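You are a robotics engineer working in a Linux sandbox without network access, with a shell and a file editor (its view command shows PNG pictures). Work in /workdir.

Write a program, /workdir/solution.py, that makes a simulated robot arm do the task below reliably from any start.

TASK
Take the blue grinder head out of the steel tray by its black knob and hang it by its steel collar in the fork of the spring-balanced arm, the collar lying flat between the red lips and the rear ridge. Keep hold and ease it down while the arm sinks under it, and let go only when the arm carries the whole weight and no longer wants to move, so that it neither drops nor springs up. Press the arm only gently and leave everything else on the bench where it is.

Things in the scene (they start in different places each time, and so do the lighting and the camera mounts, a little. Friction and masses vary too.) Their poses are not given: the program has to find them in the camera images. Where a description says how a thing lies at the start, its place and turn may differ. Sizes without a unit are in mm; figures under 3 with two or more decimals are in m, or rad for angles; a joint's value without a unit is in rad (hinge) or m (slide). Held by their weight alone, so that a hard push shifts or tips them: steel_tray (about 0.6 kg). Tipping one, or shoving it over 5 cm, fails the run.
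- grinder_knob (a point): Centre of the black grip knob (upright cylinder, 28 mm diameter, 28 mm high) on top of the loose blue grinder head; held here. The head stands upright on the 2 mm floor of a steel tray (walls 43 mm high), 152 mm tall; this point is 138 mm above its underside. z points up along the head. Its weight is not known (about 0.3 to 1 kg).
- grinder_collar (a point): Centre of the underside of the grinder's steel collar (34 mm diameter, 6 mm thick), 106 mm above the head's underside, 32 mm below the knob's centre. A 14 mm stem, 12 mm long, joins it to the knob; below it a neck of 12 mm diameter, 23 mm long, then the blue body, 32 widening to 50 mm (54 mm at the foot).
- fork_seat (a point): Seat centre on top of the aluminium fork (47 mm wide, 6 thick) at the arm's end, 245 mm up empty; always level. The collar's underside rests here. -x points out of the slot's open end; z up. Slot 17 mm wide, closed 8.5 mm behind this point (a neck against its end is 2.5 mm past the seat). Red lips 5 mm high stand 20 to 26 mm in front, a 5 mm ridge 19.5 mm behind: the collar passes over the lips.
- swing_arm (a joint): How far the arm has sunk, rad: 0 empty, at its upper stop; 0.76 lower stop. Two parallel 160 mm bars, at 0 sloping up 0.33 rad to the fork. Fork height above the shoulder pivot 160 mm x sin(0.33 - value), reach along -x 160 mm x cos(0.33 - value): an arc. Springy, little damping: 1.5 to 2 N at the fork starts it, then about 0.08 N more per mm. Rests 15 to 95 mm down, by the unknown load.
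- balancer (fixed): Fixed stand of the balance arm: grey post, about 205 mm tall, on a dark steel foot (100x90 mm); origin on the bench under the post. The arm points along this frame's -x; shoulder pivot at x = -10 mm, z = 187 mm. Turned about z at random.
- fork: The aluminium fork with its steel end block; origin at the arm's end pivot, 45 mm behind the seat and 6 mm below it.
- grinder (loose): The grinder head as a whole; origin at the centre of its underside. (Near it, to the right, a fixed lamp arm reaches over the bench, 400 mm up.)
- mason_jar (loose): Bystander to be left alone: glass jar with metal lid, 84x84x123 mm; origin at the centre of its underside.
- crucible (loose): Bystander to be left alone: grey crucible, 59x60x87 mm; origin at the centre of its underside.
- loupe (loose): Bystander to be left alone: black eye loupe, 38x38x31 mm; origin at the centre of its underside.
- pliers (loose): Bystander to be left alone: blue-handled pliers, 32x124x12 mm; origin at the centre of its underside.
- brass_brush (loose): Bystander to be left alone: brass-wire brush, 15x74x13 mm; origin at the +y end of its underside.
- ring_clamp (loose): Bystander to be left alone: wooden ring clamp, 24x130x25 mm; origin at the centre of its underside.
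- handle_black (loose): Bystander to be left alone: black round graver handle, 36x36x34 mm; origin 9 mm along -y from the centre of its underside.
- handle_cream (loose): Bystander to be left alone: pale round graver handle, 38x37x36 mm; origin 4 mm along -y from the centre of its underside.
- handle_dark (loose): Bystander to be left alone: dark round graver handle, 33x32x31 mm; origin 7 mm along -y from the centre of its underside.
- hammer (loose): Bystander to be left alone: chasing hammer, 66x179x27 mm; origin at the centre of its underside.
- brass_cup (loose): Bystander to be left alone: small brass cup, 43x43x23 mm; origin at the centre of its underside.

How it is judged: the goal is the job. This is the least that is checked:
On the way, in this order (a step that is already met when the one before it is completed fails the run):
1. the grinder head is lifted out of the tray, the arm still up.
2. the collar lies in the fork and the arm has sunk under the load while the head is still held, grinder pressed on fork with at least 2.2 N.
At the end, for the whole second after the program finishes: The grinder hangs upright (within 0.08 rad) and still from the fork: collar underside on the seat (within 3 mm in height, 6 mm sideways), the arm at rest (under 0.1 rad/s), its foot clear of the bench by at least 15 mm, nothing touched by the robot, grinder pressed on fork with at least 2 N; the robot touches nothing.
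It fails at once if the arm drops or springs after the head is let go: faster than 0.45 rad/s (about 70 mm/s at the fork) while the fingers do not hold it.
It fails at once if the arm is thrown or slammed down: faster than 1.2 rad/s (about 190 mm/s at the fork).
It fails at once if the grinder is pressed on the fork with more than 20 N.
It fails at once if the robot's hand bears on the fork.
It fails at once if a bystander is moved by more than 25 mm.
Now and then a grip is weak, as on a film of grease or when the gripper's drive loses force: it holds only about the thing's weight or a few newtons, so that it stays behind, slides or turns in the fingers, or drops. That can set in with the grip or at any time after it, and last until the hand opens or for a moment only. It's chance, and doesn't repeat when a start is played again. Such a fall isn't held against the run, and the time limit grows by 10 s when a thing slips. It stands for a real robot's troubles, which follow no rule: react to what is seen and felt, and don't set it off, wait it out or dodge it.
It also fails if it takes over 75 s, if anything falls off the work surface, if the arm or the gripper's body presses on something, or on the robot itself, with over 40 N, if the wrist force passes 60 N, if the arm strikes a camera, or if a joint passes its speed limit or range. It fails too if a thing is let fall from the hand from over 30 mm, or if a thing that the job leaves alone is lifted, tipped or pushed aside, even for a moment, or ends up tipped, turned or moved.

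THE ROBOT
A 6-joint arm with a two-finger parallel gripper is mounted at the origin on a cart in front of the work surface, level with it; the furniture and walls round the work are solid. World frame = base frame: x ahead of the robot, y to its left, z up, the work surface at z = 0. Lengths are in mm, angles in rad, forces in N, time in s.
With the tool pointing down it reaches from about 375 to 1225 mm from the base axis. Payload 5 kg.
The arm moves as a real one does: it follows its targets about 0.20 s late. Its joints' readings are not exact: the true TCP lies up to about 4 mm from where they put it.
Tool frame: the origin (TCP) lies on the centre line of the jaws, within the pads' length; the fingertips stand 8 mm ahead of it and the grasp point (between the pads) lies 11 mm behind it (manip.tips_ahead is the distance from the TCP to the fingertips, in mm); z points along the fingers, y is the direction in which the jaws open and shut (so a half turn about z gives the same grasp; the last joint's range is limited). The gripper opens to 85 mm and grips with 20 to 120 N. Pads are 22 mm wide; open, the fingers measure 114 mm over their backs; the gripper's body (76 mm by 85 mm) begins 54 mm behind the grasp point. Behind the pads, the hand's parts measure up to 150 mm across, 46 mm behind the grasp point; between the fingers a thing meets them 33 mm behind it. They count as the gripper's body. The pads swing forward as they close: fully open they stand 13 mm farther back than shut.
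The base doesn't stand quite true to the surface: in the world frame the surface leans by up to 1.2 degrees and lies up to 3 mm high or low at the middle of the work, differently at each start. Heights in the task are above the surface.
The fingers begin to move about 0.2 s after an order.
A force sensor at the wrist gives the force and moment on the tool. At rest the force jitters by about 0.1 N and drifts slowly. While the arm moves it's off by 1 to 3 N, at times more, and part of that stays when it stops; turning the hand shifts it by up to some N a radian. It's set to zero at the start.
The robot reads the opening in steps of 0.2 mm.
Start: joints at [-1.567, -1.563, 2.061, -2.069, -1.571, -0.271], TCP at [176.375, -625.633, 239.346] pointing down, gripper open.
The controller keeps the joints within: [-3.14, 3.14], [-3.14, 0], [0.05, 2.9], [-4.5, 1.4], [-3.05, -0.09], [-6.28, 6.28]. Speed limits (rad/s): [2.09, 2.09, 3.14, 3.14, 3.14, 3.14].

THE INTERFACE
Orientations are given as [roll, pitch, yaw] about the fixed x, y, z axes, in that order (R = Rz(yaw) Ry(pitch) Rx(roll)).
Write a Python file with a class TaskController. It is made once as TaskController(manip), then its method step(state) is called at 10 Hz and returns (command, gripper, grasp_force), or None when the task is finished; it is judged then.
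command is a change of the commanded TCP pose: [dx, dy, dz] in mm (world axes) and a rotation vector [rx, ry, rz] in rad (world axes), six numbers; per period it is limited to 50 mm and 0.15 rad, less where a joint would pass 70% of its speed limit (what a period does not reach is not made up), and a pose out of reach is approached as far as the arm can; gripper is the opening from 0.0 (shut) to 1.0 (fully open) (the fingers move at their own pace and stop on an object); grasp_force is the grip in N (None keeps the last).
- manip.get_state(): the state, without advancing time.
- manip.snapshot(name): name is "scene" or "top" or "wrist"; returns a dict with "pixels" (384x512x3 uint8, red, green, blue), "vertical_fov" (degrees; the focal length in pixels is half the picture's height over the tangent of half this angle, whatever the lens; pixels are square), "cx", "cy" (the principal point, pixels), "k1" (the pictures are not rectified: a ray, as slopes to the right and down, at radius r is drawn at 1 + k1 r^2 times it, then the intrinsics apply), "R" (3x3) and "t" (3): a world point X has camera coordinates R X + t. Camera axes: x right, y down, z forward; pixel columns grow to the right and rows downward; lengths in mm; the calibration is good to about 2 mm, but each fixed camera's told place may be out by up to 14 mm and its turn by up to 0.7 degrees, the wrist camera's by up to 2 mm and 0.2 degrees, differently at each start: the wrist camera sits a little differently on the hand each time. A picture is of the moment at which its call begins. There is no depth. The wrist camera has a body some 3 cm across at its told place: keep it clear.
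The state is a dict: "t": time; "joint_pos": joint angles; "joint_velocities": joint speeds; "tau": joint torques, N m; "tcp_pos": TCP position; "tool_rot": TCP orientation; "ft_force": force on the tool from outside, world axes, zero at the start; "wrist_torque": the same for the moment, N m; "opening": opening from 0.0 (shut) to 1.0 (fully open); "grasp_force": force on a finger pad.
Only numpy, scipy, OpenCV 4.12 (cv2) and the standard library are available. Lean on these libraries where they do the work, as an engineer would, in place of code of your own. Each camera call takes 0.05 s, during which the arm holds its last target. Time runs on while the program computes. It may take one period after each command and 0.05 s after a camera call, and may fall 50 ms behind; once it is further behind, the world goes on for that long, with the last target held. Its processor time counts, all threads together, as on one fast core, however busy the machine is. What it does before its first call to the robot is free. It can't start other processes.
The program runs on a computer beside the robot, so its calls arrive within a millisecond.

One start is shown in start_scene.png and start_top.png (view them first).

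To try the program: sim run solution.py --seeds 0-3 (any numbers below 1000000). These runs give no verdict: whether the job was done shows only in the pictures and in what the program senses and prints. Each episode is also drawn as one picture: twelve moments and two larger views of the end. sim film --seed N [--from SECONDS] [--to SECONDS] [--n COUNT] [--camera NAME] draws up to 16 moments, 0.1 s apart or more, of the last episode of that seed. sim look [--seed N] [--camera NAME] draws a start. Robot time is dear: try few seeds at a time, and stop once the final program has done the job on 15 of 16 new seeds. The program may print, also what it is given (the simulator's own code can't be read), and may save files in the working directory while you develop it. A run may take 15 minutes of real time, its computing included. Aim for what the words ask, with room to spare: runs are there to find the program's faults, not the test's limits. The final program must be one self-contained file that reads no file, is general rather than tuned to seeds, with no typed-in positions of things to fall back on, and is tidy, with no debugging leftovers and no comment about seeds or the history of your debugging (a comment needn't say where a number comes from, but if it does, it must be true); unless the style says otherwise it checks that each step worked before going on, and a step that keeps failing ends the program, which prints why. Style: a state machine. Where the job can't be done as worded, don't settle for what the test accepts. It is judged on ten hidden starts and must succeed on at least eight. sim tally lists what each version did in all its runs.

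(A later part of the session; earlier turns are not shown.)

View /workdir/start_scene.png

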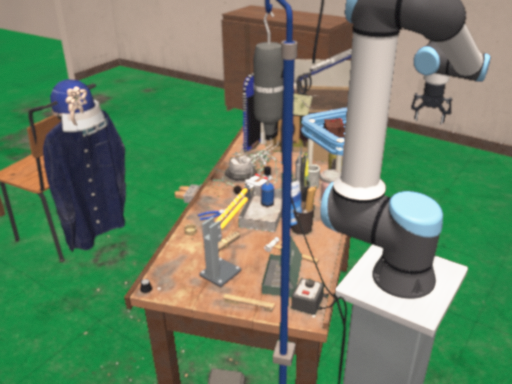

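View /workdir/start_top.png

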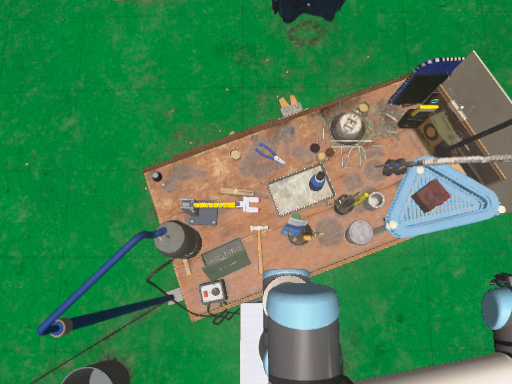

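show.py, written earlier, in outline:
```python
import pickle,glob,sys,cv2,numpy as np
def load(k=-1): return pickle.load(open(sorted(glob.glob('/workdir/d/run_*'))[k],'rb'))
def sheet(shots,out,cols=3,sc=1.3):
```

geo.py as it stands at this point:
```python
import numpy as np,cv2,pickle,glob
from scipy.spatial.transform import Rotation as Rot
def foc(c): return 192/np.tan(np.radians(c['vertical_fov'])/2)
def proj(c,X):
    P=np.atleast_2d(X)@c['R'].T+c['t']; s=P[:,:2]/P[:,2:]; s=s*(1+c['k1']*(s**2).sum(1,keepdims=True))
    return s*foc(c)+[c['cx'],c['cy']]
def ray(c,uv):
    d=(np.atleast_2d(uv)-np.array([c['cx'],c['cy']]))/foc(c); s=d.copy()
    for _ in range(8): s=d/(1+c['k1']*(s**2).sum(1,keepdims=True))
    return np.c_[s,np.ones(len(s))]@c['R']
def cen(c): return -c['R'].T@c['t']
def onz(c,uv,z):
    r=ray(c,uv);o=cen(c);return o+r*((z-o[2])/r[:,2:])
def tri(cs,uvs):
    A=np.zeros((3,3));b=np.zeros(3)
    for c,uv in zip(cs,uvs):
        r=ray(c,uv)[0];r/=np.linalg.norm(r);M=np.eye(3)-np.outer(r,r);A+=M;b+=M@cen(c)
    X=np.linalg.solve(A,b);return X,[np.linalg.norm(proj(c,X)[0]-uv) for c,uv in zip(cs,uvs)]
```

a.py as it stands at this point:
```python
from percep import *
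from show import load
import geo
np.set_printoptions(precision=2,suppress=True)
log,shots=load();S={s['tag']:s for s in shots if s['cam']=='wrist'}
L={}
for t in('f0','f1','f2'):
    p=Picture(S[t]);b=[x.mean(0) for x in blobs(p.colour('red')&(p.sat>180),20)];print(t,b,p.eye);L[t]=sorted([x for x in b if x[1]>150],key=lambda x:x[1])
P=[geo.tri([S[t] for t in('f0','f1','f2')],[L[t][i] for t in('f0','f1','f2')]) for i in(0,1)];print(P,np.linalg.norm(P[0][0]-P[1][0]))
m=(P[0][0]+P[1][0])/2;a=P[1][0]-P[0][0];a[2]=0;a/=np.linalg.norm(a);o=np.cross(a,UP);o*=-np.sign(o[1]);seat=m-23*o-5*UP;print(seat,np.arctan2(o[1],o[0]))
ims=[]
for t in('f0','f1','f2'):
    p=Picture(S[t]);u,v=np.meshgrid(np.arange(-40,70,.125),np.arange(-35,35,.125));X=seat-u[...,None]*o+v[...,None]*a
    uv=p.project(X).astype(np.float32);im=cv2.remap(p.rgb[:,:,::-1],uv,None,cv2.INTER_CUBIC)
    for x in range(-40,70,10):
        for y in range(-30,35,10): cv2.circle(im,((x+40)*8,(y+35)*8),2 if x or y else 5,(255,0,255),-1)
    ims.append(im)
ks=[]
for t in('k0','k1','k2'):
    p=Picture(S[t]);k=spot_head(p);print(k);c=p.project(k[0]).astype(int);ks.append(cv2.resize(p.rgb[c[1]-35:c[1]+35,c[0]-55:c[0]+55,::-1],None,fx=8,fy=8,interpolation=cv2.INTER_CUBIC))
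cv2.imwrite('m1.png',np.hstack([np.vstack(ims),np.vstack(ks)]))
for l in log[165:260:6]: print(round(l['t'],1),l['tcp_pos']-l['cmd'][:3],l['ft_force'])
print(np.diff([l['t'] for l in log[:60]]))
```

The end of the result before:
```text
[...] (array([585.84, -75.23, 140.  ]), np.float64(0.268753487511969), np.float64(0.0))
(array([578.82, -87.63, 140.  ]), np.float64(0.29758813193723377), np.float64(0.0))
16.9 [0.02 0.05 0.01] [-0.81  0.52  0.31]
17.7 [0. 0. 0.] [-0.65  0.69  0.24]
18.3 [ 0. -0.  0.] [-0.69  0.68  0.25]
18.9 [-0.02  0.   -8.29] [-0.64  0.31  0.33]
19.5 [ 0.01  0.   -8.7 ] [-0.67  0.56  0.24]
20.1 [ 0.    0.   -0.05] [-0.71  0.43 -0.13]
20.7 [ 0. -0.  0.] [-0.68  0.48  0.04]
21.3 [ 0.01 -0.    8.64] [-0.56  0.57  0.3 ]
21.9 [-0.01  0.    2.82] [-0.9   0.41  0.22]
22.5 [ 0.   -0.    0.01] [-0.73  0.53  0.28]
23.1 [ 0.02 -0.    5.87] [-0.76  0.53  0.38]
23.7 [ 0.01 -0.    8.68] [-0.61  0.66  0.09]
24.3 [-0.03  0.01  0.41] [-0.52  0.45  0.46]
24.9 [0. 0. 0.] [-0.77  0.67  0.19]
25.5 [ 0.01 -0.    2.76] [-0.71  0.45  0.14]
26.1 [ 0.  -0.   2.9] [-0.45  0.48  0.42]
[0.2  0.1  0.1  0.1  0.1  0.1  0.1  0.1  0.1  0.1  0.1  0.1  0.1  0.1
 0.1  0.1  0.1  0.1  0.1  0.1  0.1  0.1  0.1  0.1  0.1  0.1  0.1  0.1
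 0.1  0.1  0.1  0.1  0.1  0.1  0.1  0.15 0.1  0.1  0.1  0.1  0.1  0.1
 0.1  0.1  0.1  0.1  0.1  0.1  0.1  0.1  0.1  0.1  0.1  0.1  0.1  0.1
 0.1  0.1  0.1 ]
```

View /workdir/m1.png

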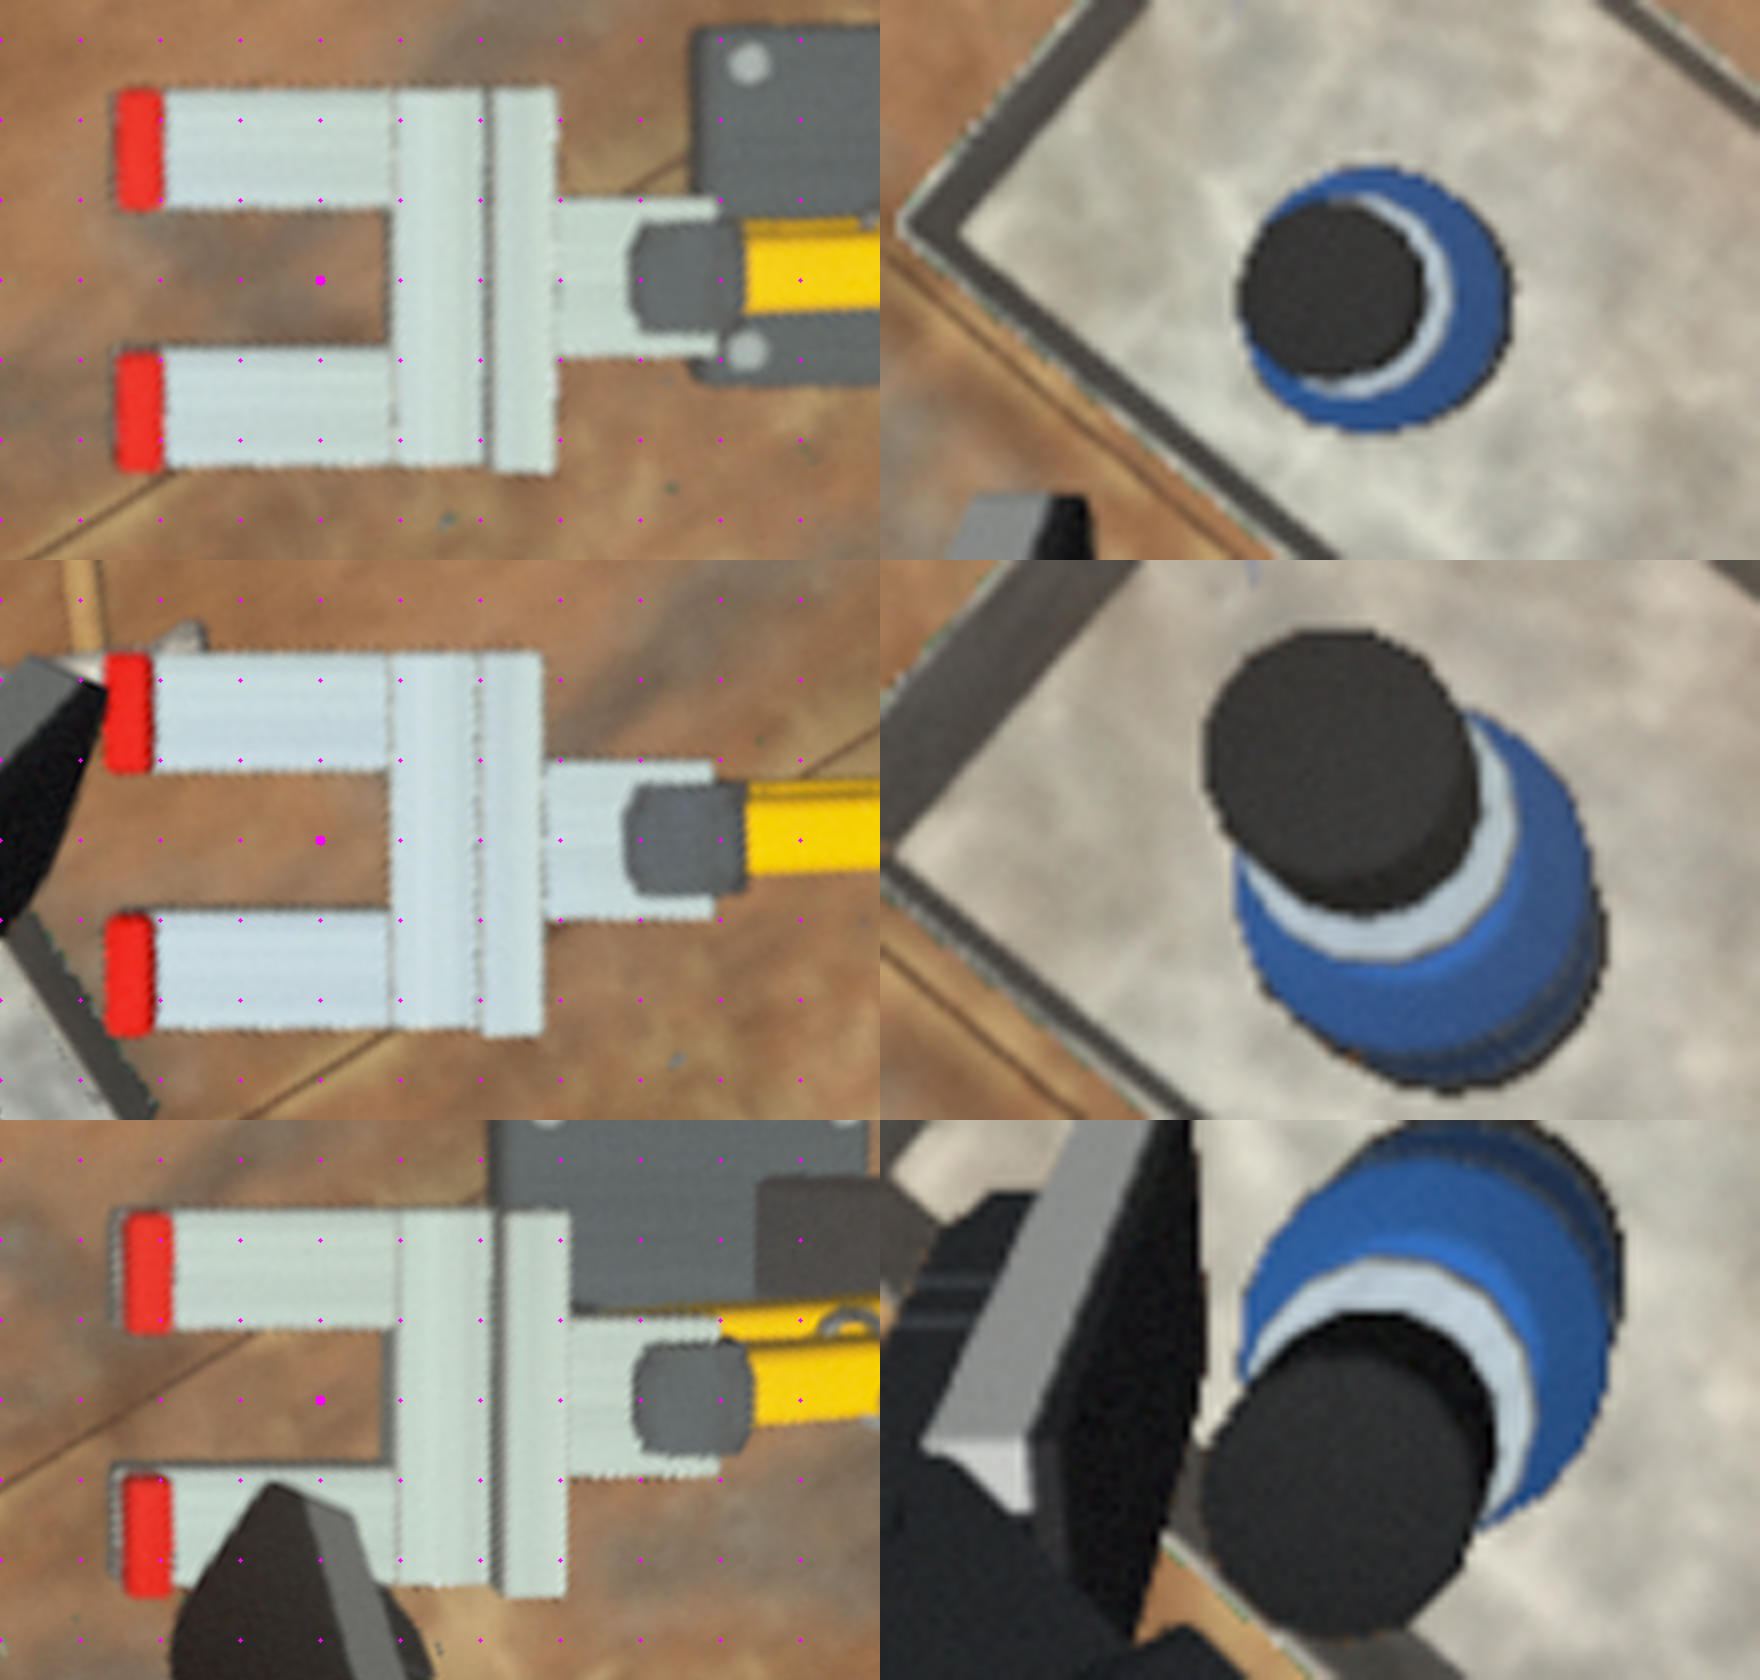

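```bash
cd /workdir; cat > solution.py <<'E'
"""Hang the grinder head in the fork of the balance arm."""
import cv2
import numpy as np
from scipy import ndimage
from scipy.optimize import least_squares
from scipy.spatial.transform import Rotation

UP = np.array([0.0, 0.0, 1.0])
PERIOD = 0.1

# Grinder head.
KNOB_R, KNOB_H, KNOB_Z = 14.0, 28.0, 140.0
COLLAR_R, COLLAR_H, COLLAR_DROP = 17.0, 6.0, 32.0

# Balance arm.
SEAT_Z, PIVOT_Z = 245.0, 187.0
LIP_H, LIP_AHEAD, LIP_ASIDE = 5.0, 23.0, 16.0
BAR, BAR_SLOPE = 160.0, 0.33
SPRING_RATE, START_LOAD, MAX_SINK = 0.08, 1.75, 108.0

# Hand.
STROKE, GRASP_BACK = 85.0, 11.0
OPEN, GRIP_FORCE = 0.65, 80.0
TILT = np.radians(25)
HANG_LEAN, PICK_LEAN = np.radians(-35), np.radians(70)
HAND_SPHERES = np.array(
    [(0, side * y, z, r) for side in (1, -1) for y, z, r in ((27, -5, 16), (38, -35, 20), (46, -57, 24))]
    + [(0, 0, -95, 50), (0, 0, -140, 48)], float)
CAMERA_R = 24.0

# Motion.
SWING_RADIUS, SWING_Z, LOOK_Z = 430.0, 370.0, 470.0
ENTRY_LIFT, STAND_OFF = 11.0, 46.0


def level(angle):
    """Horizontal unit vector with this heading."""
    return np.array([np.cos(angle), np.sin(angle), 0.0])


def bearing(vector):
    return np.arctan2(vector[1], vector[0])


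def attitude(lean, tilt=TILT):
    """Tool orientation with the wrist tilted towards heading `lean`, the camera on the other side."""
    z = -np.sin(tilt) * level(lean) - np.cos(tilt) * UP
    x = -np.cos(tilt) * level(lean) + np.sin(tilt) * UP
    return np.column_stack([x, np.cross(z, x), z])


class Picture:
    """One snapshot with its camera model."""

    def __init__(self, shot):
        self.rgb = shot["pixels"]
        self.R, self.t = np.asarray(shot["R"]), np.asarray(shot["t"])
        self.eye = -self.R.T @ self.t
        self.focal = self.rgb.shape[0] / 2 / np.tan(np.radians(shot["vertical_fov"]) / 2)
        self.K = np.array([[self.focal, 0, shot["cx"]], [0, self.focal, shot["cy"]], [0, 0, 1]])
        self.k1 = shot["k1"]
        self.hue, self.sat, self.val = cv2.split(cv2.cvtColor(self.rgb, cv2.COLOR_RGB2HSV))

    def project(self, points):
        local = np.asarray(points) @ self.R.T + self.t
        slope = local[..., :2] / local[..., 2:]
        slope = slope * (1 + self.k1 * (slope ** 2).sum(-1, keepdims=True))
        return slope * self.focal + self.K[:2, 2]

    def at_height(self, pixels, z):
        """Where the rays through these pixels (n x 2) meet a level plane."""
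        if not len(pixels):
            return np.empty((0, 3))
        pixels = np.asarray(pixels, float).reshape(-1, 1, 2)
        slope = cv2.undistortPoints(pixels, self.K, np.array([self.k1, 0, 0, 0]))
        rays = cv2.convertPointsToHomogeneous(slope)[:, 0] @ self.R
        return self.eye + rays * ((z - self.eye[2]) / rays[:, 2:])

    def colour(self, name):
        h, s, v = self.hue, self.sat, self.val
        if name == "yellow":
            return (h > 19) & (h < 33) & (s > 170) & (v > 150)
        if name == "red":
            return ((h < 6) | (h > 172)) & (s > 110) & (v > 110)
        if name == "blue":
            return (h > 100) & (h < 118) & (s > 110) & (v > 70)
        return (v < 135) & (s < 90)


def sample(image, pixels):
    return ndimage.map_coordinates(image, [pixels[..., 1], pixels[..., 0]], output=float, order=1)


def pixels_of(mask):
    return np.argwhere(mask)[:, ::-1]


def blobs(mask, least):
    """Pixel lists of the connected parts of a mask."""
    count, labels, stats, _ = cv2.connectedComponentsWithStats(mask.astype(np.uint8))
    return [pixels_of(labels == i) for i in range(1, count) if stats[i, cv2.CC_STAT_AREA] >= least]


class Fork:
    """Pose of the empty fork: its seat, and the heading out of the slot."""

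    def __init__(self, seat, heading):
        self.seat, self.heading = np.asarray(seat), heading
        self.out, self.side = level(heading), level(heading + np.pi / 2)

    def lips(self):
        return self.seat + LIP_AHEAD * self.out + LIP_H * UP + np.outer([-LIP_ASIDE, LIP_ASIDE], self.side)

    def seat_at(self, sink):
        """The seat on its arc; above the upper stop, straight over the empty seat."""
        rise = BAR * np.sin(BAR_SLOPE) - max(sink, 0.0)
        reach = np.sqrt(BAR ** 2 - rise ** 2) - BAR * np.cos(BAR_SLOPE)
        return self.seat + reach * self.out - sink * UP

    def outline(self):
        """Points along the top of the fork and its bars."""
        plate = [(a, b, LIP_H) for a in range(-55, 27, 9) for b in (-23.5, 0, 23.5)]
        bars = [(a, 0, LIP_H + (a + 45) * np.tan(BAR_SLOPE)) for a in range(-200, -50, 10)]
        return self.seat + np.array(plate + bars) @ np.array([self.out, self.side, UP])


def spot_fork(pic):
    """Rough fork from far above: a long yellow bar with red lips beyond one end."""
    yellow = cv2.morphologyEx(pic.colour("yellow").astype(np.uint8), cv2.MORPH_CLOSE, np.ones((5, 5)))
    red = pic.at_height(pixels_of(pic.colour("red")), SEAT_Z + LIP_H)
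    for pixels in sorted(blobs(yellow, 60), key=len, reverse=True):
        bar = pic.at_height(pixels, (PIVOT_Z + SEAT_Z) / 2)
        middle = bar.mean(0)
        axis = np.linalg.svd(bar - middle, full_matrices=False)[2][0]
        if not 90 < np.ptp(bar @ axis) < 190:
            continue
        for out in (axis, -axis):
            along, across = (red - middle) @ out, (red - middle) @ np.cross(UP, out)
            near = (along > 110) & (along < 175) & (abs(across) < 45)
            lips, across = red[near], across[near]
            if len(lips) < 4 or np.ptp(across) < 20:
                continue
            left = across > (across.min() + across.max()) / 2
            front = (lips[left].mean(0) + lips[~left].mean(0)) / 2
            heading = bearing(front - middle)
            return Fork(front - LIP_AHEAD * level(heading) - LIP_H * UP, heading)
    return None


def find_lips(pic, fork):
    """Pixel centres of the two red lips near where `fork` expects them, or None."""
    centres = np.array([b.mean(0) for b in blobs(pic.colour("red") & (pic.sat > 165), 40)])
    places = pic.at_height(centres, fork.seat[2] + LIP_H)
    for i, right in enumerate(places):
        for j, left in enumerate(places):
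            if (np.linalg.norm(left - right - 2 * LIP_ASIDE * fork.side) < 6
                    and np.linalg.norm((left + right) / 2 - fork.lips().mean(0)) < 60):
                return centres[[i, j]]
    return None


def fit_fork(pics, rough):
    """Triangulate the lips; None if they are not seen or the views disagree."""
    seen = [find_lips(pic, rough) for pic in pics]
    if any(lips is None for lips in seen):
        return None

    def misfit(x):
        lips = Fork(x[:3], x[3]).lips() - 0.5 * UP
        return np.concatenate([(pic.project(lips) - uv).ravel() for pic, uv in zip(pics, seen)])

    fit = least_squares(misfit, [*rough.seat, rough.heading])
    if abs(fit.fun).max() > 1.5 or abs(fit.x[2] - SEAT_Z) > 15:
        return None
    return Fork(fit.x[:3], fit.x[3])


def spot_knob(pic, height=KNOB_Z, near=None, within=70.0):
    """Rough centre of a knob at this height: a black disc with the blue body below it."""
    blue, black = pic.colour("blue"), pic.colour("black")
    scale = pic.focal / (pic.eye[2] - height)
    candidates = black & ndimage.maximum_filter(blue, int(55 * scale))
    spots = pic.at_height(pixels_of(candidates), height + KNOB_H / 2)
    if near is not None:
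        spots = spots[np.linalg.norm((spots - near)[:, :2], axis=1) < within]
    if not len(spots):
        return None
    facing = bearing((pic.eye - spots).T)[:, None]

    def share(mask, radius, drop, angles):
        turn = facing + angles
        ring = np.stack([radius * np.cos(turn), radius * np.sin(turn), np.full_like(turn, -drop)], -1)
        return sample(mask.astype(np.float32), pic.project(spots[:, None] + ring)).mean(1)

    around = np.linspace(0, 2 * np.pi, 12, endpoint=False)
    score = (share(black, 11, 0, around) * (1 - share(black, 19, 0, around))
             * share(blue, 22, 92, np.linspace(-1.2, 1.2, 9)))
    if score.max() < 0.25:
        return None
    best = spots[np.argmax(score)]
    peak = (score > 0.9 * score.max()) & (np.linalg.norm(spots - best, axis=1) < KNOB_R)
    return spots[peak].mean(0) - KNOB_H / 2 * UP


def knob_edges(pic, knob, reach):
    """Outline points of the knob (relative to its centre), their image normals and the edges found."""
    turn = np.linspace(0, 2 * np.pi, 48, endpoint=False)
    radial = np.column_stack([np.cos(turn), np.sin(turn), np.zeros_like(turn)])
    facing = radial @ (pic.eye - knob) > KNOB_R
    rim = KNOB_R * radial + np.outer(np.where(facing, -KNOB_H / 2, KNOB_H / 2), UP)
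    uv = pic.project(knob + rim)
    normal = (pic.project(knob + rim + 0.1 * np.cross(UP, radial)) - uv)[:, ::-1] * [-1, 1]
    normal /= np.linalg.norm(normal, axis=1, keepdims=True)
    steps = np.arange(-reach, reach + 0.01, 0.2)
    line = uv[:, None] + steps[:, None] * normal[:, None]
    rise = np.gradient(ndimage.gaussian_filter1d(sample(pic.val, line), 3, axis=1), steps, axis=1)
    at = rise.argmax(1)
    good = (rise.max(1) > 15) & (at > 0) & (at < len(steps) - 1)
    return rim[good], normal[good], line[np.arange(len(at)), at][good]


def fit_knob(pics, rough):
    """Fit the knob's outline in all the pictures; None if too little of it agrees."""
    knob = np.array(rough)
    for reach in (7, 4, 2.5):
        edges = [knob_edges(pic, knob, reach) for pic in pics]
        if min(len(rim) for rim, _, _ in edges) < 12:
            return None

        def misfit(x):
            return np.concatenate([((pic.project(x + rim) - found) * normal).sum(1)
                                   for pic, (rim, normal, found) in zip(pics, edges)])

        fit = least_squares(misfit, knob, loss="soft_l1", f_scale=0.4)
        knob = fit.x
    return knob if np.median(abs(fit.fun)) < 0.6 else None


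class StepFailed(Exception):
    """A state's check did not pass; `resume` names the state that deals with it."""

    def __init__(self, why, resume):
        super().__init__(why)
        self.resume = resume


class TaskController:
    """Each state is a generator: it yields once per period and returns the next state's name."""

    MAX_FAILURES = 3

    def __init__(self, manip):
        self.manip = manip
        self.now = manip.get_state()
        rotation = Rotation.from_euler("xyz", self.now["tool_rot"]).as_matrix()
        self.pos = np.array(self.now["tcp_pos"])
        self.lean, self.tilt = bearing(-rotation[:, 0]), 0.0
        self.sent = self.pos, rotation
        self.opening, self.grip_force = OPEN, GRIP_FORCE
        self.machine = self.run("survey")

    def step(self, state):
        self.now = state
        try:
            next(self.machine)
        except StopIteration:
            return None
        rotation = attitude(self.lean, self.tilt)
        turn = Rotation.from_matrix(rotation @ self.sent[1].T).as_rotvec()
        command = np.r_[self.pos - self.sent[0], turn]
        self.sent = self.pos, rotation
        return command, self.opening, self.grip_force

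    def run(self, state):
        failures = {}
        while state != "done":
            self.state = state
            try:
                state = yield from getattr(self, state)()
            except StepFailed as failure:
                failures[state] = failures.get(state, 0) + 1
                print(f"{self.now['t']:.1f} s, {state}: {failure}")
                if failures[state] >= self.MAX_FAILURES or failure.resume is None:
                    print(f"Giving up in {state}: {failure}")
                    return
                state = failure.resume

    # Sensing and moving.

    def force(self):
        return np.array(self.now["ft_force"])

    def wait(self, seconds):
        for _ in range(round(seconds / PERIOD)):
            yield

    def mean_force(self, seconds):
        readings = []
        for _ in range(round(seconds / PERIOD)):
            yield
            readings.append(self.force())
        return np.mean(readings, axis=0)

    def move(self, pos, lean=None, tilt=None, speed=300.0, check=None):
        """Smooth straight move of the target; `check` is called every period."""
        start = np.r_[self.pos, self.lean, self.tilt]
        way = np.r_[pos, self.lean if lean is None else lean, self.tilt if tilt is None else tilt] - start
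        length, turn = np.linalg.norm(way[:3]), np.linalg.norm(way[3:])
        seconds = max(np.pi / 2 * length / speed, np.pi / 2 * turn / 1.2, np.sqrt(length / 150))
        count = int(np.ceil(seconds / PERIOD))
        for i in range(1, count + 1):
            pose = start + way * (1 - np.cos(np.pi * i / count)) / 2
            self.pos, self.lean, self.tilt = pose[:3], pose[3], pose[4]
            yield
            if check:
                check()

    def picture(self, name="wrist"):
        return Picture(self.manip.snapshot(name))

    def look_from(self, eye, lean):
        yield from self.move(eye - attitude(lean) @ self.camera, lean, TILT)
        yield from self.wait(0.6)
        return self.picture()

    def stereo(self, target, lean):
        """Two pictures from either side, with the target clear of the fingers."""
        pics = []
        for aside in (-35, 35):
            eye = np.r_[target[:2], LOOK_Z] + 35 * level(lean) + aside * level(lean + np.pi / 2)
            pics.append((yield from self.look_from(eye, lean)))
        return pics

    def clearance(self, lean):
        """Least gap between the balance arm and the hand as it comes straight down on the knob."""
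        rotation = attitude(lean)
        spheres = np.vstack([HAND_SPHERES, [*self.camera, CAMERA_R]])
        centres = self.knob + (spheres[:, :3] + GRASP_BACK * UP) @ rotation.T
        gap = centres[:, None] - self.fork.outline()
        gap[..., 2] = np.maximum(gap[..., 2], 0)
        return (np.linalg.norm(gap, axis=2) - spheres[:, 3:]).min()

    def pick_lean(self):
        """Lean to the left, away from the lamp, unless the fork is in the way."""
        leans = np.radians(np.arange(-180, 125, 5))
        return max(leans, key=lambda lean: min(self.clearance(lean), 22) - 2 * abs(lean - PICK_LEAN))

    def tcp_for_collar(self, collar):
        return collar + COLLAR_DROP * UP - attitude(HANG_LEAN) @ self.held

    # States.

    def survey(self):
        yield
        self.camera = self.sent[1].T @ (self.picture().eye - self.pos)
        top = self.picture("top")
        self.fork, self.knob = spot_fork(top), spot_knob(top)
        if self.fork is None or self.knob is None:
            raise StepFailed("the top camera does not show the fork and the grinder head", "survey")
        return "swing_in"

    def swing_in(self):
        """Come round to the bench high and close to the base, inside the lamp's reach."""
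        start, end = bearing(self.pos), bearing(self.knob)
        yield from self.move(np.r_[0.8 * self.pos[:2], SWING_Z])
        yield from self.move(SWING_RADIUS * level((start + end) / 2) + SWING_Z * UP, self.lean - 0.3, speed=400)
        yield from self.move(SWING_RADIUS * level(end + 0.1) + SWING_Z * UP, 0.5, speed=400)
        return "measure_fork"

    def measure_fork(self):
        pics = yield from self.stereo(self.fork.lips().mean(0), HANG_LEAN)
        fork = fit_fork(pics, self.fork)
        if fork is None:
            raise StepFailed("the fork's lips are not clearly seen", "measure_fork")
        self.knob = self.knob + (fork.seat - self.fork.seat) * [1, 1, 0]
        self.fork = fork
        self.f_empty = yield from self.mean_force(0.5)
        return "measure_head"

    def measure_head(self):
        pics = yield from self.stereo(self.knob, self.pick_lean())
        spots = [spot_knob(pic, near=self.knob) for pic in pics]
        spots = [spot for spot in spots if spot is not None]
        knob = fit_knob(pics, np.mean(spots, axis=0)) if spots else None
        if knob is None or abs(knob[2] - KNOB_Z) > 15:
            raise StepFailed("no upright grinder head is seen", "measure_head")
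        self.knob = knob
        return "grasp"

    def grasp(self):
        lean = self.pick_lean()
        goal = self.knob + GRASP_BACK * attitude(lean)[:, 2]
        yield from self.move(np.r_[goal[:2], self.pos[2]], lean)
        yield from self.move(goal + 45 * UP, speed=200)
        yield from self.wait(0.6)
        self.near = fit_knob([self.picture()], self.knob)
        yield from self.move(goal, speed=80)
        yield from self.wait(0.4)
        self.empty = yield from self.mean_force(0.8)
        self.near2 = fit_knob([self.picture()], self.knob)
        self.opening = 0.0
        yield from self.wait(1.2)
        if abs(self.now["opening"] * STROKE - 2 * KNOB_R) > 4:
            raise StepFailed("the fingers did not close on the knob", None)
        self.near3 = fit_knob([self.picture()], self.knob)
        self.held = attitude(lean).T @ (self.knob - self.pos)
        return "weigh"

    def weigh(self):
        yield from self.move(self.pos + 10 * UP, speed=40)
        yield from self.wait(0.4)
        self.weight = self.empty[2] - (yield from self.mean_force(0.8))[2]
        self.near4 = fit_knob([self.picture()], self.pos + attitude(self.lean) @ self.held)
        if self.weight < 2:
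            raise StepFailed("the head stayed behind", None)
        return "carry"

    def carry(self):
        fork = self.fork
        gate = self.tcp_for_collar(fork.seat + STAND_OFF * fork.out + ENTRY_LIFT * UP)
        yield from self.move(np.r_[self.pos[:2], gate[2]], speed=200)
        short = (gate - self.pos) @ fork.out
        if short > 0:
            yield from self.move(self.pos + short * fork.out)
        yield from self.move(gate, HANG_LEAN, speed=200)
        yield from self.wait(0.6)
        seen = fit_knob([self.picture()], self.pos + attitude(self.lean) @ self.held)
        self.held2 = attitude(self.lean).T @ (seen - self.pos)
        self.held = self.held + attitude(self.lean).T @ ((seen - self.pos - attitude(self.lean) @ self.held) * [1, 1, 0])
        return "insert"

    def insert(self):
        fork = self.fork
        yield from self.move(self.tcp_for_collar(fork.seat + (STAND_OFF - 6) * fork.out + ENTRY_LIFT * UP))
        free = yield from self.mean_force(0.3)

        def check():
            if np.linalg.norm(self.force() - free) > 5:
                raise StepFailed("the head bumps into the fork", None)

        yield from self.move(self.tcp_for_collar(fork.seat + ENTRY_LIFT * UP), speed=35, check=check)
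        yield from self.move(self.tcp_for_collar(fork.seat + 6 * UP), speed=35, check=check)
        yield from self.wait(0.3)
        self.hanging = yield from self.mean_force(0.8)
        self.picture()
        return "ease_down"

    def ease_down(self):
        sink, zero = -6.0, self.hanging + self.weight * UP
        for attempt in range(2):
            while True:
                rest = (zero - self.force())[2]
                if rest < 0.3 or sink > MAX_SINK:
                    break
                sink += PERIOD * np.clip(rest / SPRING_RATE, 3, 8 if sink < 4 else 20)
                self.pos = self.tcp_for_collar(self.fork.seat_at(sink))
                yield
        for attempt in range(3):
            yield from self.wait(0.4)
            rest = (zero - (yield from self.mean_force(0.8)))[2]
            if abs(rest) < 0.1:
                break
            sink += rest / SPRING_RATE
            yield from self.move(self.tcp_for_collar(self.fork.seat_at(sink)), speed=15)
        self.sink, self.zero = sink, zero
        return "release"

    def release(self):
        self.picture()
        self.grip_force = 20.0
        yield from self.wait(1.0)
        base = self.now["opening"]
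        for gap in np.arange(-3, 3, 0.1):
            self.opening = base + gap / STROKE
            yield
        self.opening = OPEN
        yield from self.wait(1.0)
        self.after = yield from self.mean_force(0.8)
        self.final = fit_knob([self.picture()], self.pos + attitude(self.lean) @ self.held) - self.pos - attitude(self.lean) @ self.held
        yield from self.move(self.pos + 70 * UP, speed=100)
        yield from self.wait(0.5)
        self.picture()
        return "done"
E
cat > wrap.txt <<'E'

import pickle,time,traceback
np.set_printoptions(precision=2,suppress=True,linewidth=200)
_Base=TaskController
class _M:
    def __init__(s,m,o): s.m=m;s.o=o;s.tips_ahead=m.tips_ahead
    def get_state(s): return s.m.get_state()
    def snapshot(s,n):
        d=s.m.snapshot(n);s.o.shots.append(dict(d,cam=n,tag='%s %.1f'%(getattr(s.o,'state',''),s.o.now['t']),st=s.o.now));return d
class TaskController(_Base):
    def __init__(s,m):
        s.log=[];s.shots=[];s.last=None;super().__init__(_M(m,s))
    def step(s,st):
        try: r=super().step(st)
        except Exception: print(traceback.format_exc());r=None
        s.log.append(dict(st,cmd=np.r_[s.pos,s.lean,s.tilt],oc=s.opening,tag=s.state))
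        if r is None:
            V={k:v for k,v in vars(s).items() if isinstance(v,(float,np.ndarray)) and k not in('pos','tilt','opening','grip_force','camera')}
            if getattr(s,'fork',None): V['seat']=s.fork.seat;V['heading']=s.fork.heading
            print(' '.join('%s=%s'%(k,np.round(v,2)) for k,v in V.items()))
            print(' '.join('%s@%.1f'%(l['tag'],l['t']) for a,l in zip([{'tag':0}]+s.log,s.log) if a['tag']!=l['tag']))
            s.log[0]['V']=V
            pickle.dump((s.log,s.shots),open('/workdir/d/run_%d.pkl'%int(time.time()*1000),'wb'))
        return r
E
cat > a.py <<'E'
from solution import *
from show import load
import geo,time
np.set_printoptions(precision=2,suppress=True)
log,shots=load(0);S={s['tag']:s for s in shots if s['cam']=='wrist'};P={k:Picture(v) for k,v in S.items()}
T=Picture(shots[0]);f=spot_fork(T);k=spot_knob(T);print(f.seat,f.heading,k)
for c in(('f0','f1'),('f0','f2'),('f0','f1','f2')):
    g=fit_fork([P[t] for t in c],f);print(g and (g.seat,g.heading))
for t in('k0','k1','k2','k3'):
    t0=time.time();r=spot_knob(P[t],near=k);print(t,r,time.time()-t0,r is not None and fit_knob([P[t]],r),time.time()-t0)
r=spot_knob(P['k0'],near=k)
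for c in(('k0','k1'),('k1','k2'),('k0','k2')): print(fit_knob([P[t] for t in c],r))
# card
def t(n,*a):
    s=1932/1998*1.3;org={'via':(0,0),'k0':(644,0),'k1':(1288,0),'k2':(0,483),'f0':(1288,483),'f1':(0,965),'f2':(644,965)}
    print(n,geo.tri([S[x] for x,_ in a],[(np.array(u)-org[x])/s for x,u in a]))
t('card corner L',('k0',(1108,268)),('k1',(1799,220)),('k2',(558,834)),('f0',(1508,754)),('f1',(168,1256)),('f2',(890,1238)))
t('card corner R',('f0',(1422,812)),('f1',(57,1337)),('f2',(760,1318)))
t('green',('f0',(1466,829)),('f1',(120,1337)),('f2',(825,1332)))
t('brush',('k0',(1132,178)),('k1',(1856,62)),('k2',(583,690)))
E
python3 a.py
```

```text
[491.03 152.03 245.  ] -1.744764991101787 [560.68 -59.37 140.  ]
(array([502.73, 132.73, 241.94]), np.float64(-1.7706867383822322))
(array([502.36, 132.64, 243.33]), np.float64(-1.7726980476614502))
(array([502.66, 132.81, 242.26]), np.float64(-1.7714183829740673))
k0 [579.27 -81.12 140.  ] 0.015817880630493164 [580.23 -81.34 127.27] 0.033708810806274414
k1 [579.63 -80.61 140.  ] 0.03550529479980469 [580.05 -83.7  125.07] 0.05550122261047363
k2 [577.31 -81.59 140.  ] 0.05220460891723633 [581.17 -79.79 128.74] 0.07553219795227051
k3 [579.45 -81.03 140.  ] 0.016249895095825195 [580.19 -81.34 127.65] 0.03324604034423828
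[580.12 -81.67 131.2 ]
[580.21 -80.91 133.85]
[580.16 -80.57 133.43]
card corner L (array([401.92,  12.52,  82.76]), [np.float64(7.377665639171975), np.float64(12.769011835347792), np.float64(18.800413852800506), np.float64(2.246206577880491), np.float64(3.2001528290405132), np.float64(2.0200268033060027)])
card corner R (array([408.59, -90.63, 133.38]), [np.float64(10.38460332509919), np.float64(7.946240717431978), np.float64(17.79296867330069)])
green (array([ 436.47, -105.54,   24.52]), [np.float64(5.368402157192755), np.float64(2.0553054719585537), np.float64(7.770692358338098)])
brush (array([367.22, -70.93, 157.82]), [np.float64(2.3403294036945517), np.float64(0.5354254124759985), np.float64(3.339600630547778)])
```

```bash
cd /workdir; cat > a.py <<'E'
from solution import *
import solution
from show import load
np.set_printoptions(precision=2,suppress=True,linewidth=220)
log,shots=load(0);S={s['tag']:s for s in shots if s['cam']=='wrist'};P={k:Picture(v) for k,v in S.items()}
pics=[P[t] for t in('k0','k1','k2')];k=np.array([580.2,-81,134])
E=[knob_edges(p,k,4) for p in pics]
def mis(x):
    o=[]
    for p,(rim,n,f) in zip(pics,E):
        r=rim.copy();r[:,:2]*=np.where(rim[:,2:]>0,x[3],x[4])/14;o.append(((p.project(x[:3]+r)-f)*n).sum(1))
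    return o
f=least_squares(lambda x:np.concatenate(mis(x)),[*k,14,14],loss='soft_l1',f_scale=.3);print(f.x)
for m,e in zip(mis(f.x),E):print(m,(e[0][:,2]>0)*1)
for t in('k0','k1','k2'): print(P[t].eye,S[t]['st']['joint_velocities'])
p=P['via'];c=p.project(k).astype(int);im=cv2.resize(p.rgb[c[1]-60:c[1]+30,c[0]-30:c[0]+80,::-1],None,fx=10,fy=10,interpolation=cv2.INTER_CUBIC);cv2.imwrite('m1.png',im)
E
python3 a.py
```

View /workdir/m1.png

```text
[579.91 -80.83 135.92  13.47  13.44]
[-0.54 -0.34  0.07  0.08 -0.11 -0.29  0.13  0.35 -0.03 -0.01  0.02  0.04 -0.14 -0.12 -0.3  -0.28 -0.46 -0.05 -0.44 -0.43 -0.42 -0.22 -0.42 -0.82 -0.62 -0.43 -0.23 -0.04 -0.05 -0.07 -0.08  0.1  -0.12 -0.14  0.04  0.02
  0.2  -0.23 -0.44 -0.06  0.12  0.1   0.29  0.08 -0.13 -0.34 -0.54 -0.34] [1 1 1 1 1 1 1 1 1 1 0 0 0 0 0 0 0 0 0 0 0 0 0 0 0 0 1 1 1 1 1 1 1 1 1 1 1 1 1 1 1 1 1 1 1 1 1 1]
[-0.49 -0.94  0.3   0.28  0.26  0.46  0.66  0.67  0.29  0.71  0.74  0.38  0.42  0.67  0.72  0.37  0.23  0.29  0.54  0.   -0.14  0.11 -0.03  0.23  0.69  0.74  0.38  0.41  0.63  0.44  0.25  0.65  0.63  0.61  0.18  0.34
  0.3   0.04 -0.21 -0.08 -0.15 -0.42 -0.49 -0.36 -0.24 -0.31 -0.58 -0.24] [1 1 0 0 0 0 0 0 0 0 0 0 0 0 0 0 0 0 0 0 0 0 1 1 1 1 1 1 1 1 1 1 1 1 1 1 1 1 1 1 1 1 1 1 1 1 1 1]
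[ 0.01  0.08  0.75  0.61  0.07 -0.08 -0.03 -1.8  -3.17  0.44  0.04 -0.17  0.    0.17 -0.08 -0.53  0.02 -0.05 -0.71 -0.56 -0.62 -0.88 -0.54 -0.21 -0.47 -0.33 -0.18 -0.04 -0.08 -0.12  0.25  0.22  0.01 -0.2   0.2   0.22
  0.03 -0.14  0.22  0.47 -0.07  0.26  0.32  0.19 -3.13 -1.46] [1 1 1 1 1 1 1 1 1 1 1 1 1 1 1 1 1 1 0 0 0 0 0 0 0 0 0 0 0 0 0 0 0 0 0 0 0 0 1 1 1 1 1 1 1 1]
[562.77 -59.24 480.33] [-0.  0. -0. -0. -0.  0.]
[582.81 -24.58 370.36] [ 0.  0.  0.  0. -0.  0.]
[ 532.84 -111.13  370.32] [-0.  0. -0.  0.  0. -0.]
```

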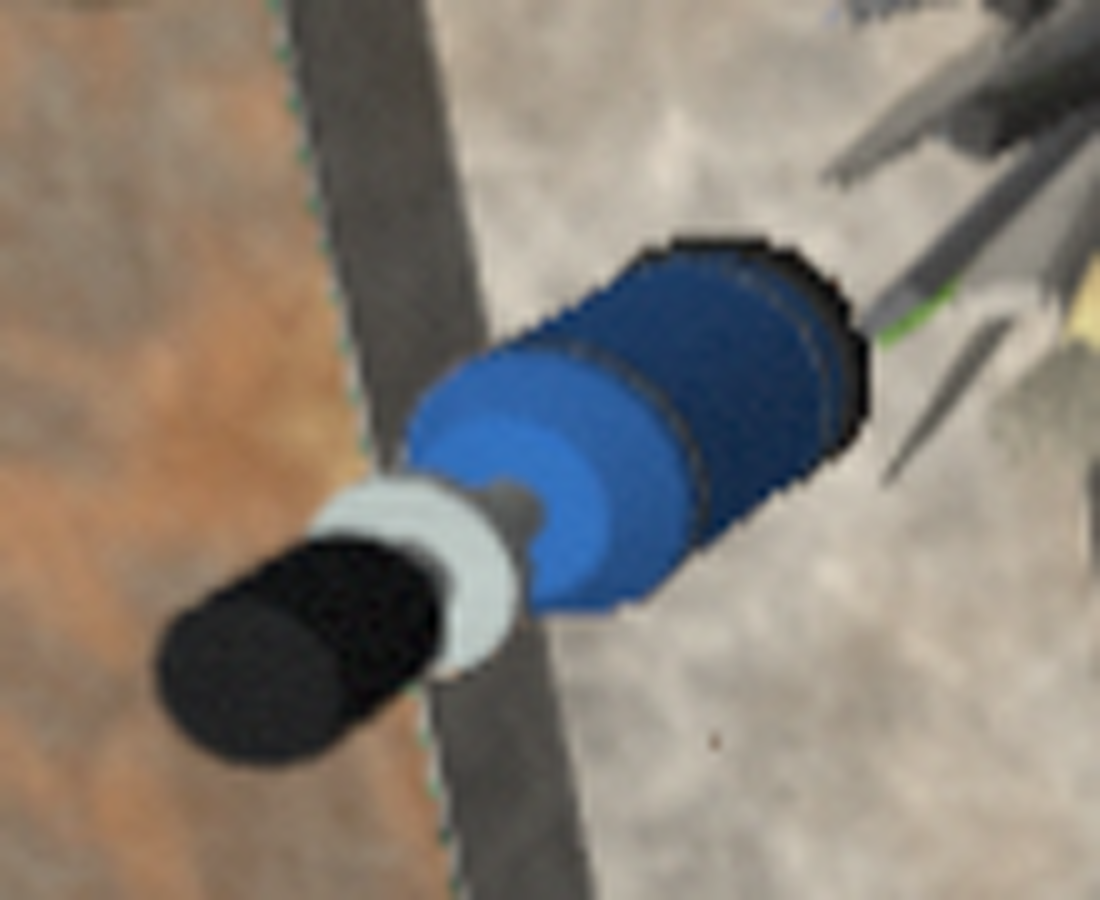

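```bash
cd /workdir; cat > a.py <<'E'
from solution import *
import solution
from show import load
np.set_printoptions(precision=2,suppress=True,linewidth=220)
log,shots=load(0);S={s['tag']:s for s in shots if s['cam']=='wrist'}
for gam in(1,1.6,2.2):
  for ch in('max','mean'):
    P={k:Picture(v) for k,v in S.items()}
    for p in P.values(): p.val=255*(((p.rgb/255.)**gam).max(2) if ch=='max' else ((p.rgb/255.)**gam).mean(2))
    for c in(('k0','k1','k2'),('k1','k2'),('k0','via')):
        pics=[P[t] for t in c];k=np.array([580.2,-81,136])
        E=[knob_edges(p,k,3) for p in pics]
        def mis(x):
            return [((p.project(x[:3]+rim)-f)*n).sum(1)+x[3] for p,(rim,n,f) in zip(pics,E)]
        f=least_squares(lambda x:np.concatenate(mis(x)),[*k,0],loss='soft_l1',f_scale=.3);print(gam,ch,c,f.x,np.median(abs(f.fun)).round(2),[round(np.median(m),2) for m in mis(f.x)])
E
python3 a.py | sed 's/np.float64//g'
```

```text
1 max ('k0', 'k1', 'k2') [579.94 -80.86 135.6   -0.54] 0.32 [(-0.22), (0.3), (0.09)]
1 max ('k1', 'k2') [579.94 -80.88 135.81  -0.72] 0.27 [(0.13), (-0.11)]
1 max ('k0', 'via') [579.2  -80.37 138.77  -0.38] 0.38 [(0.11), (-0.15)]
1 mean ('k0', 'k1', 'k2') [579.99 -80.86 135.61  -0.49] 0.38 [(-0.35), (0.35), (0.09)]
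1 mean ('k1', 'k2') [579.95 -80.89 135.92  -0.71] 0.24 [(0.13), (-0.1)]
1 mean ('k0', 'via') [579.23 -80.59 139.09  -0.25] 0.5 [(0.12), (-0.13)]
1.6 max ('k0', 'k1', 'k2') [579.97 -80.88 135.71  -0.39] 0.3 [(-0.22), (0.33), (-0.01)]
1.6 max ('k1', 'k2') [579.98 -80.9  135.92  -0.56] 0.27 [(0.19), (-0.14)]
1.6 max ('k0', 'via') [579.17 -80.36 138.76  -0.25] 0.42 [(0.12), (-0.29)]
1.6 mean ('k0', 'k1', 'k2') [579.98 -80.88 135.64  -0.36] 0.37 [(-0.37), (0.34), (0.04)]
1.6 mean ('k1', 'k2') [579.95 -80.9  135.91  -0.57] 0.3 [(0.18), (-0.15)]
1.6 mean ('k0', 'via') [579.23 -80.61 138.91  -0.13] 0.59 [(0.16), (-0.22)]
2.2 max ('k0', 'k1', 'k2') [579.99 -80.88 135.73  -0.26] 0.32 [(-0.28), (0.37), (0.05)]
2.2 max ('k1', 'k2') [580.02 -80.89 135.95  -0.45] 0.26 [(0.17), (-0.15)]
2.2 max ('k0', 'via') [579.25 -80.51 138.82  -0.12] 0.44 [(0.07), (-0.12)]
2.2 mean ('k0', 'k1', 'k2') [579.99 -80.91 135.49  -0.25] 0.37 [(-0.34), (0.39), (0.09)]
2.2 mean ('k1', 'k2') [579.96 -80.93 135.79  -0.47] 0.28 [(0.14), (-0.09)]
2.2 mean ('k0', 'via') [579.45 -80.8  137.92  -0.04] 0.44 [(0.01), (0.1)]
```

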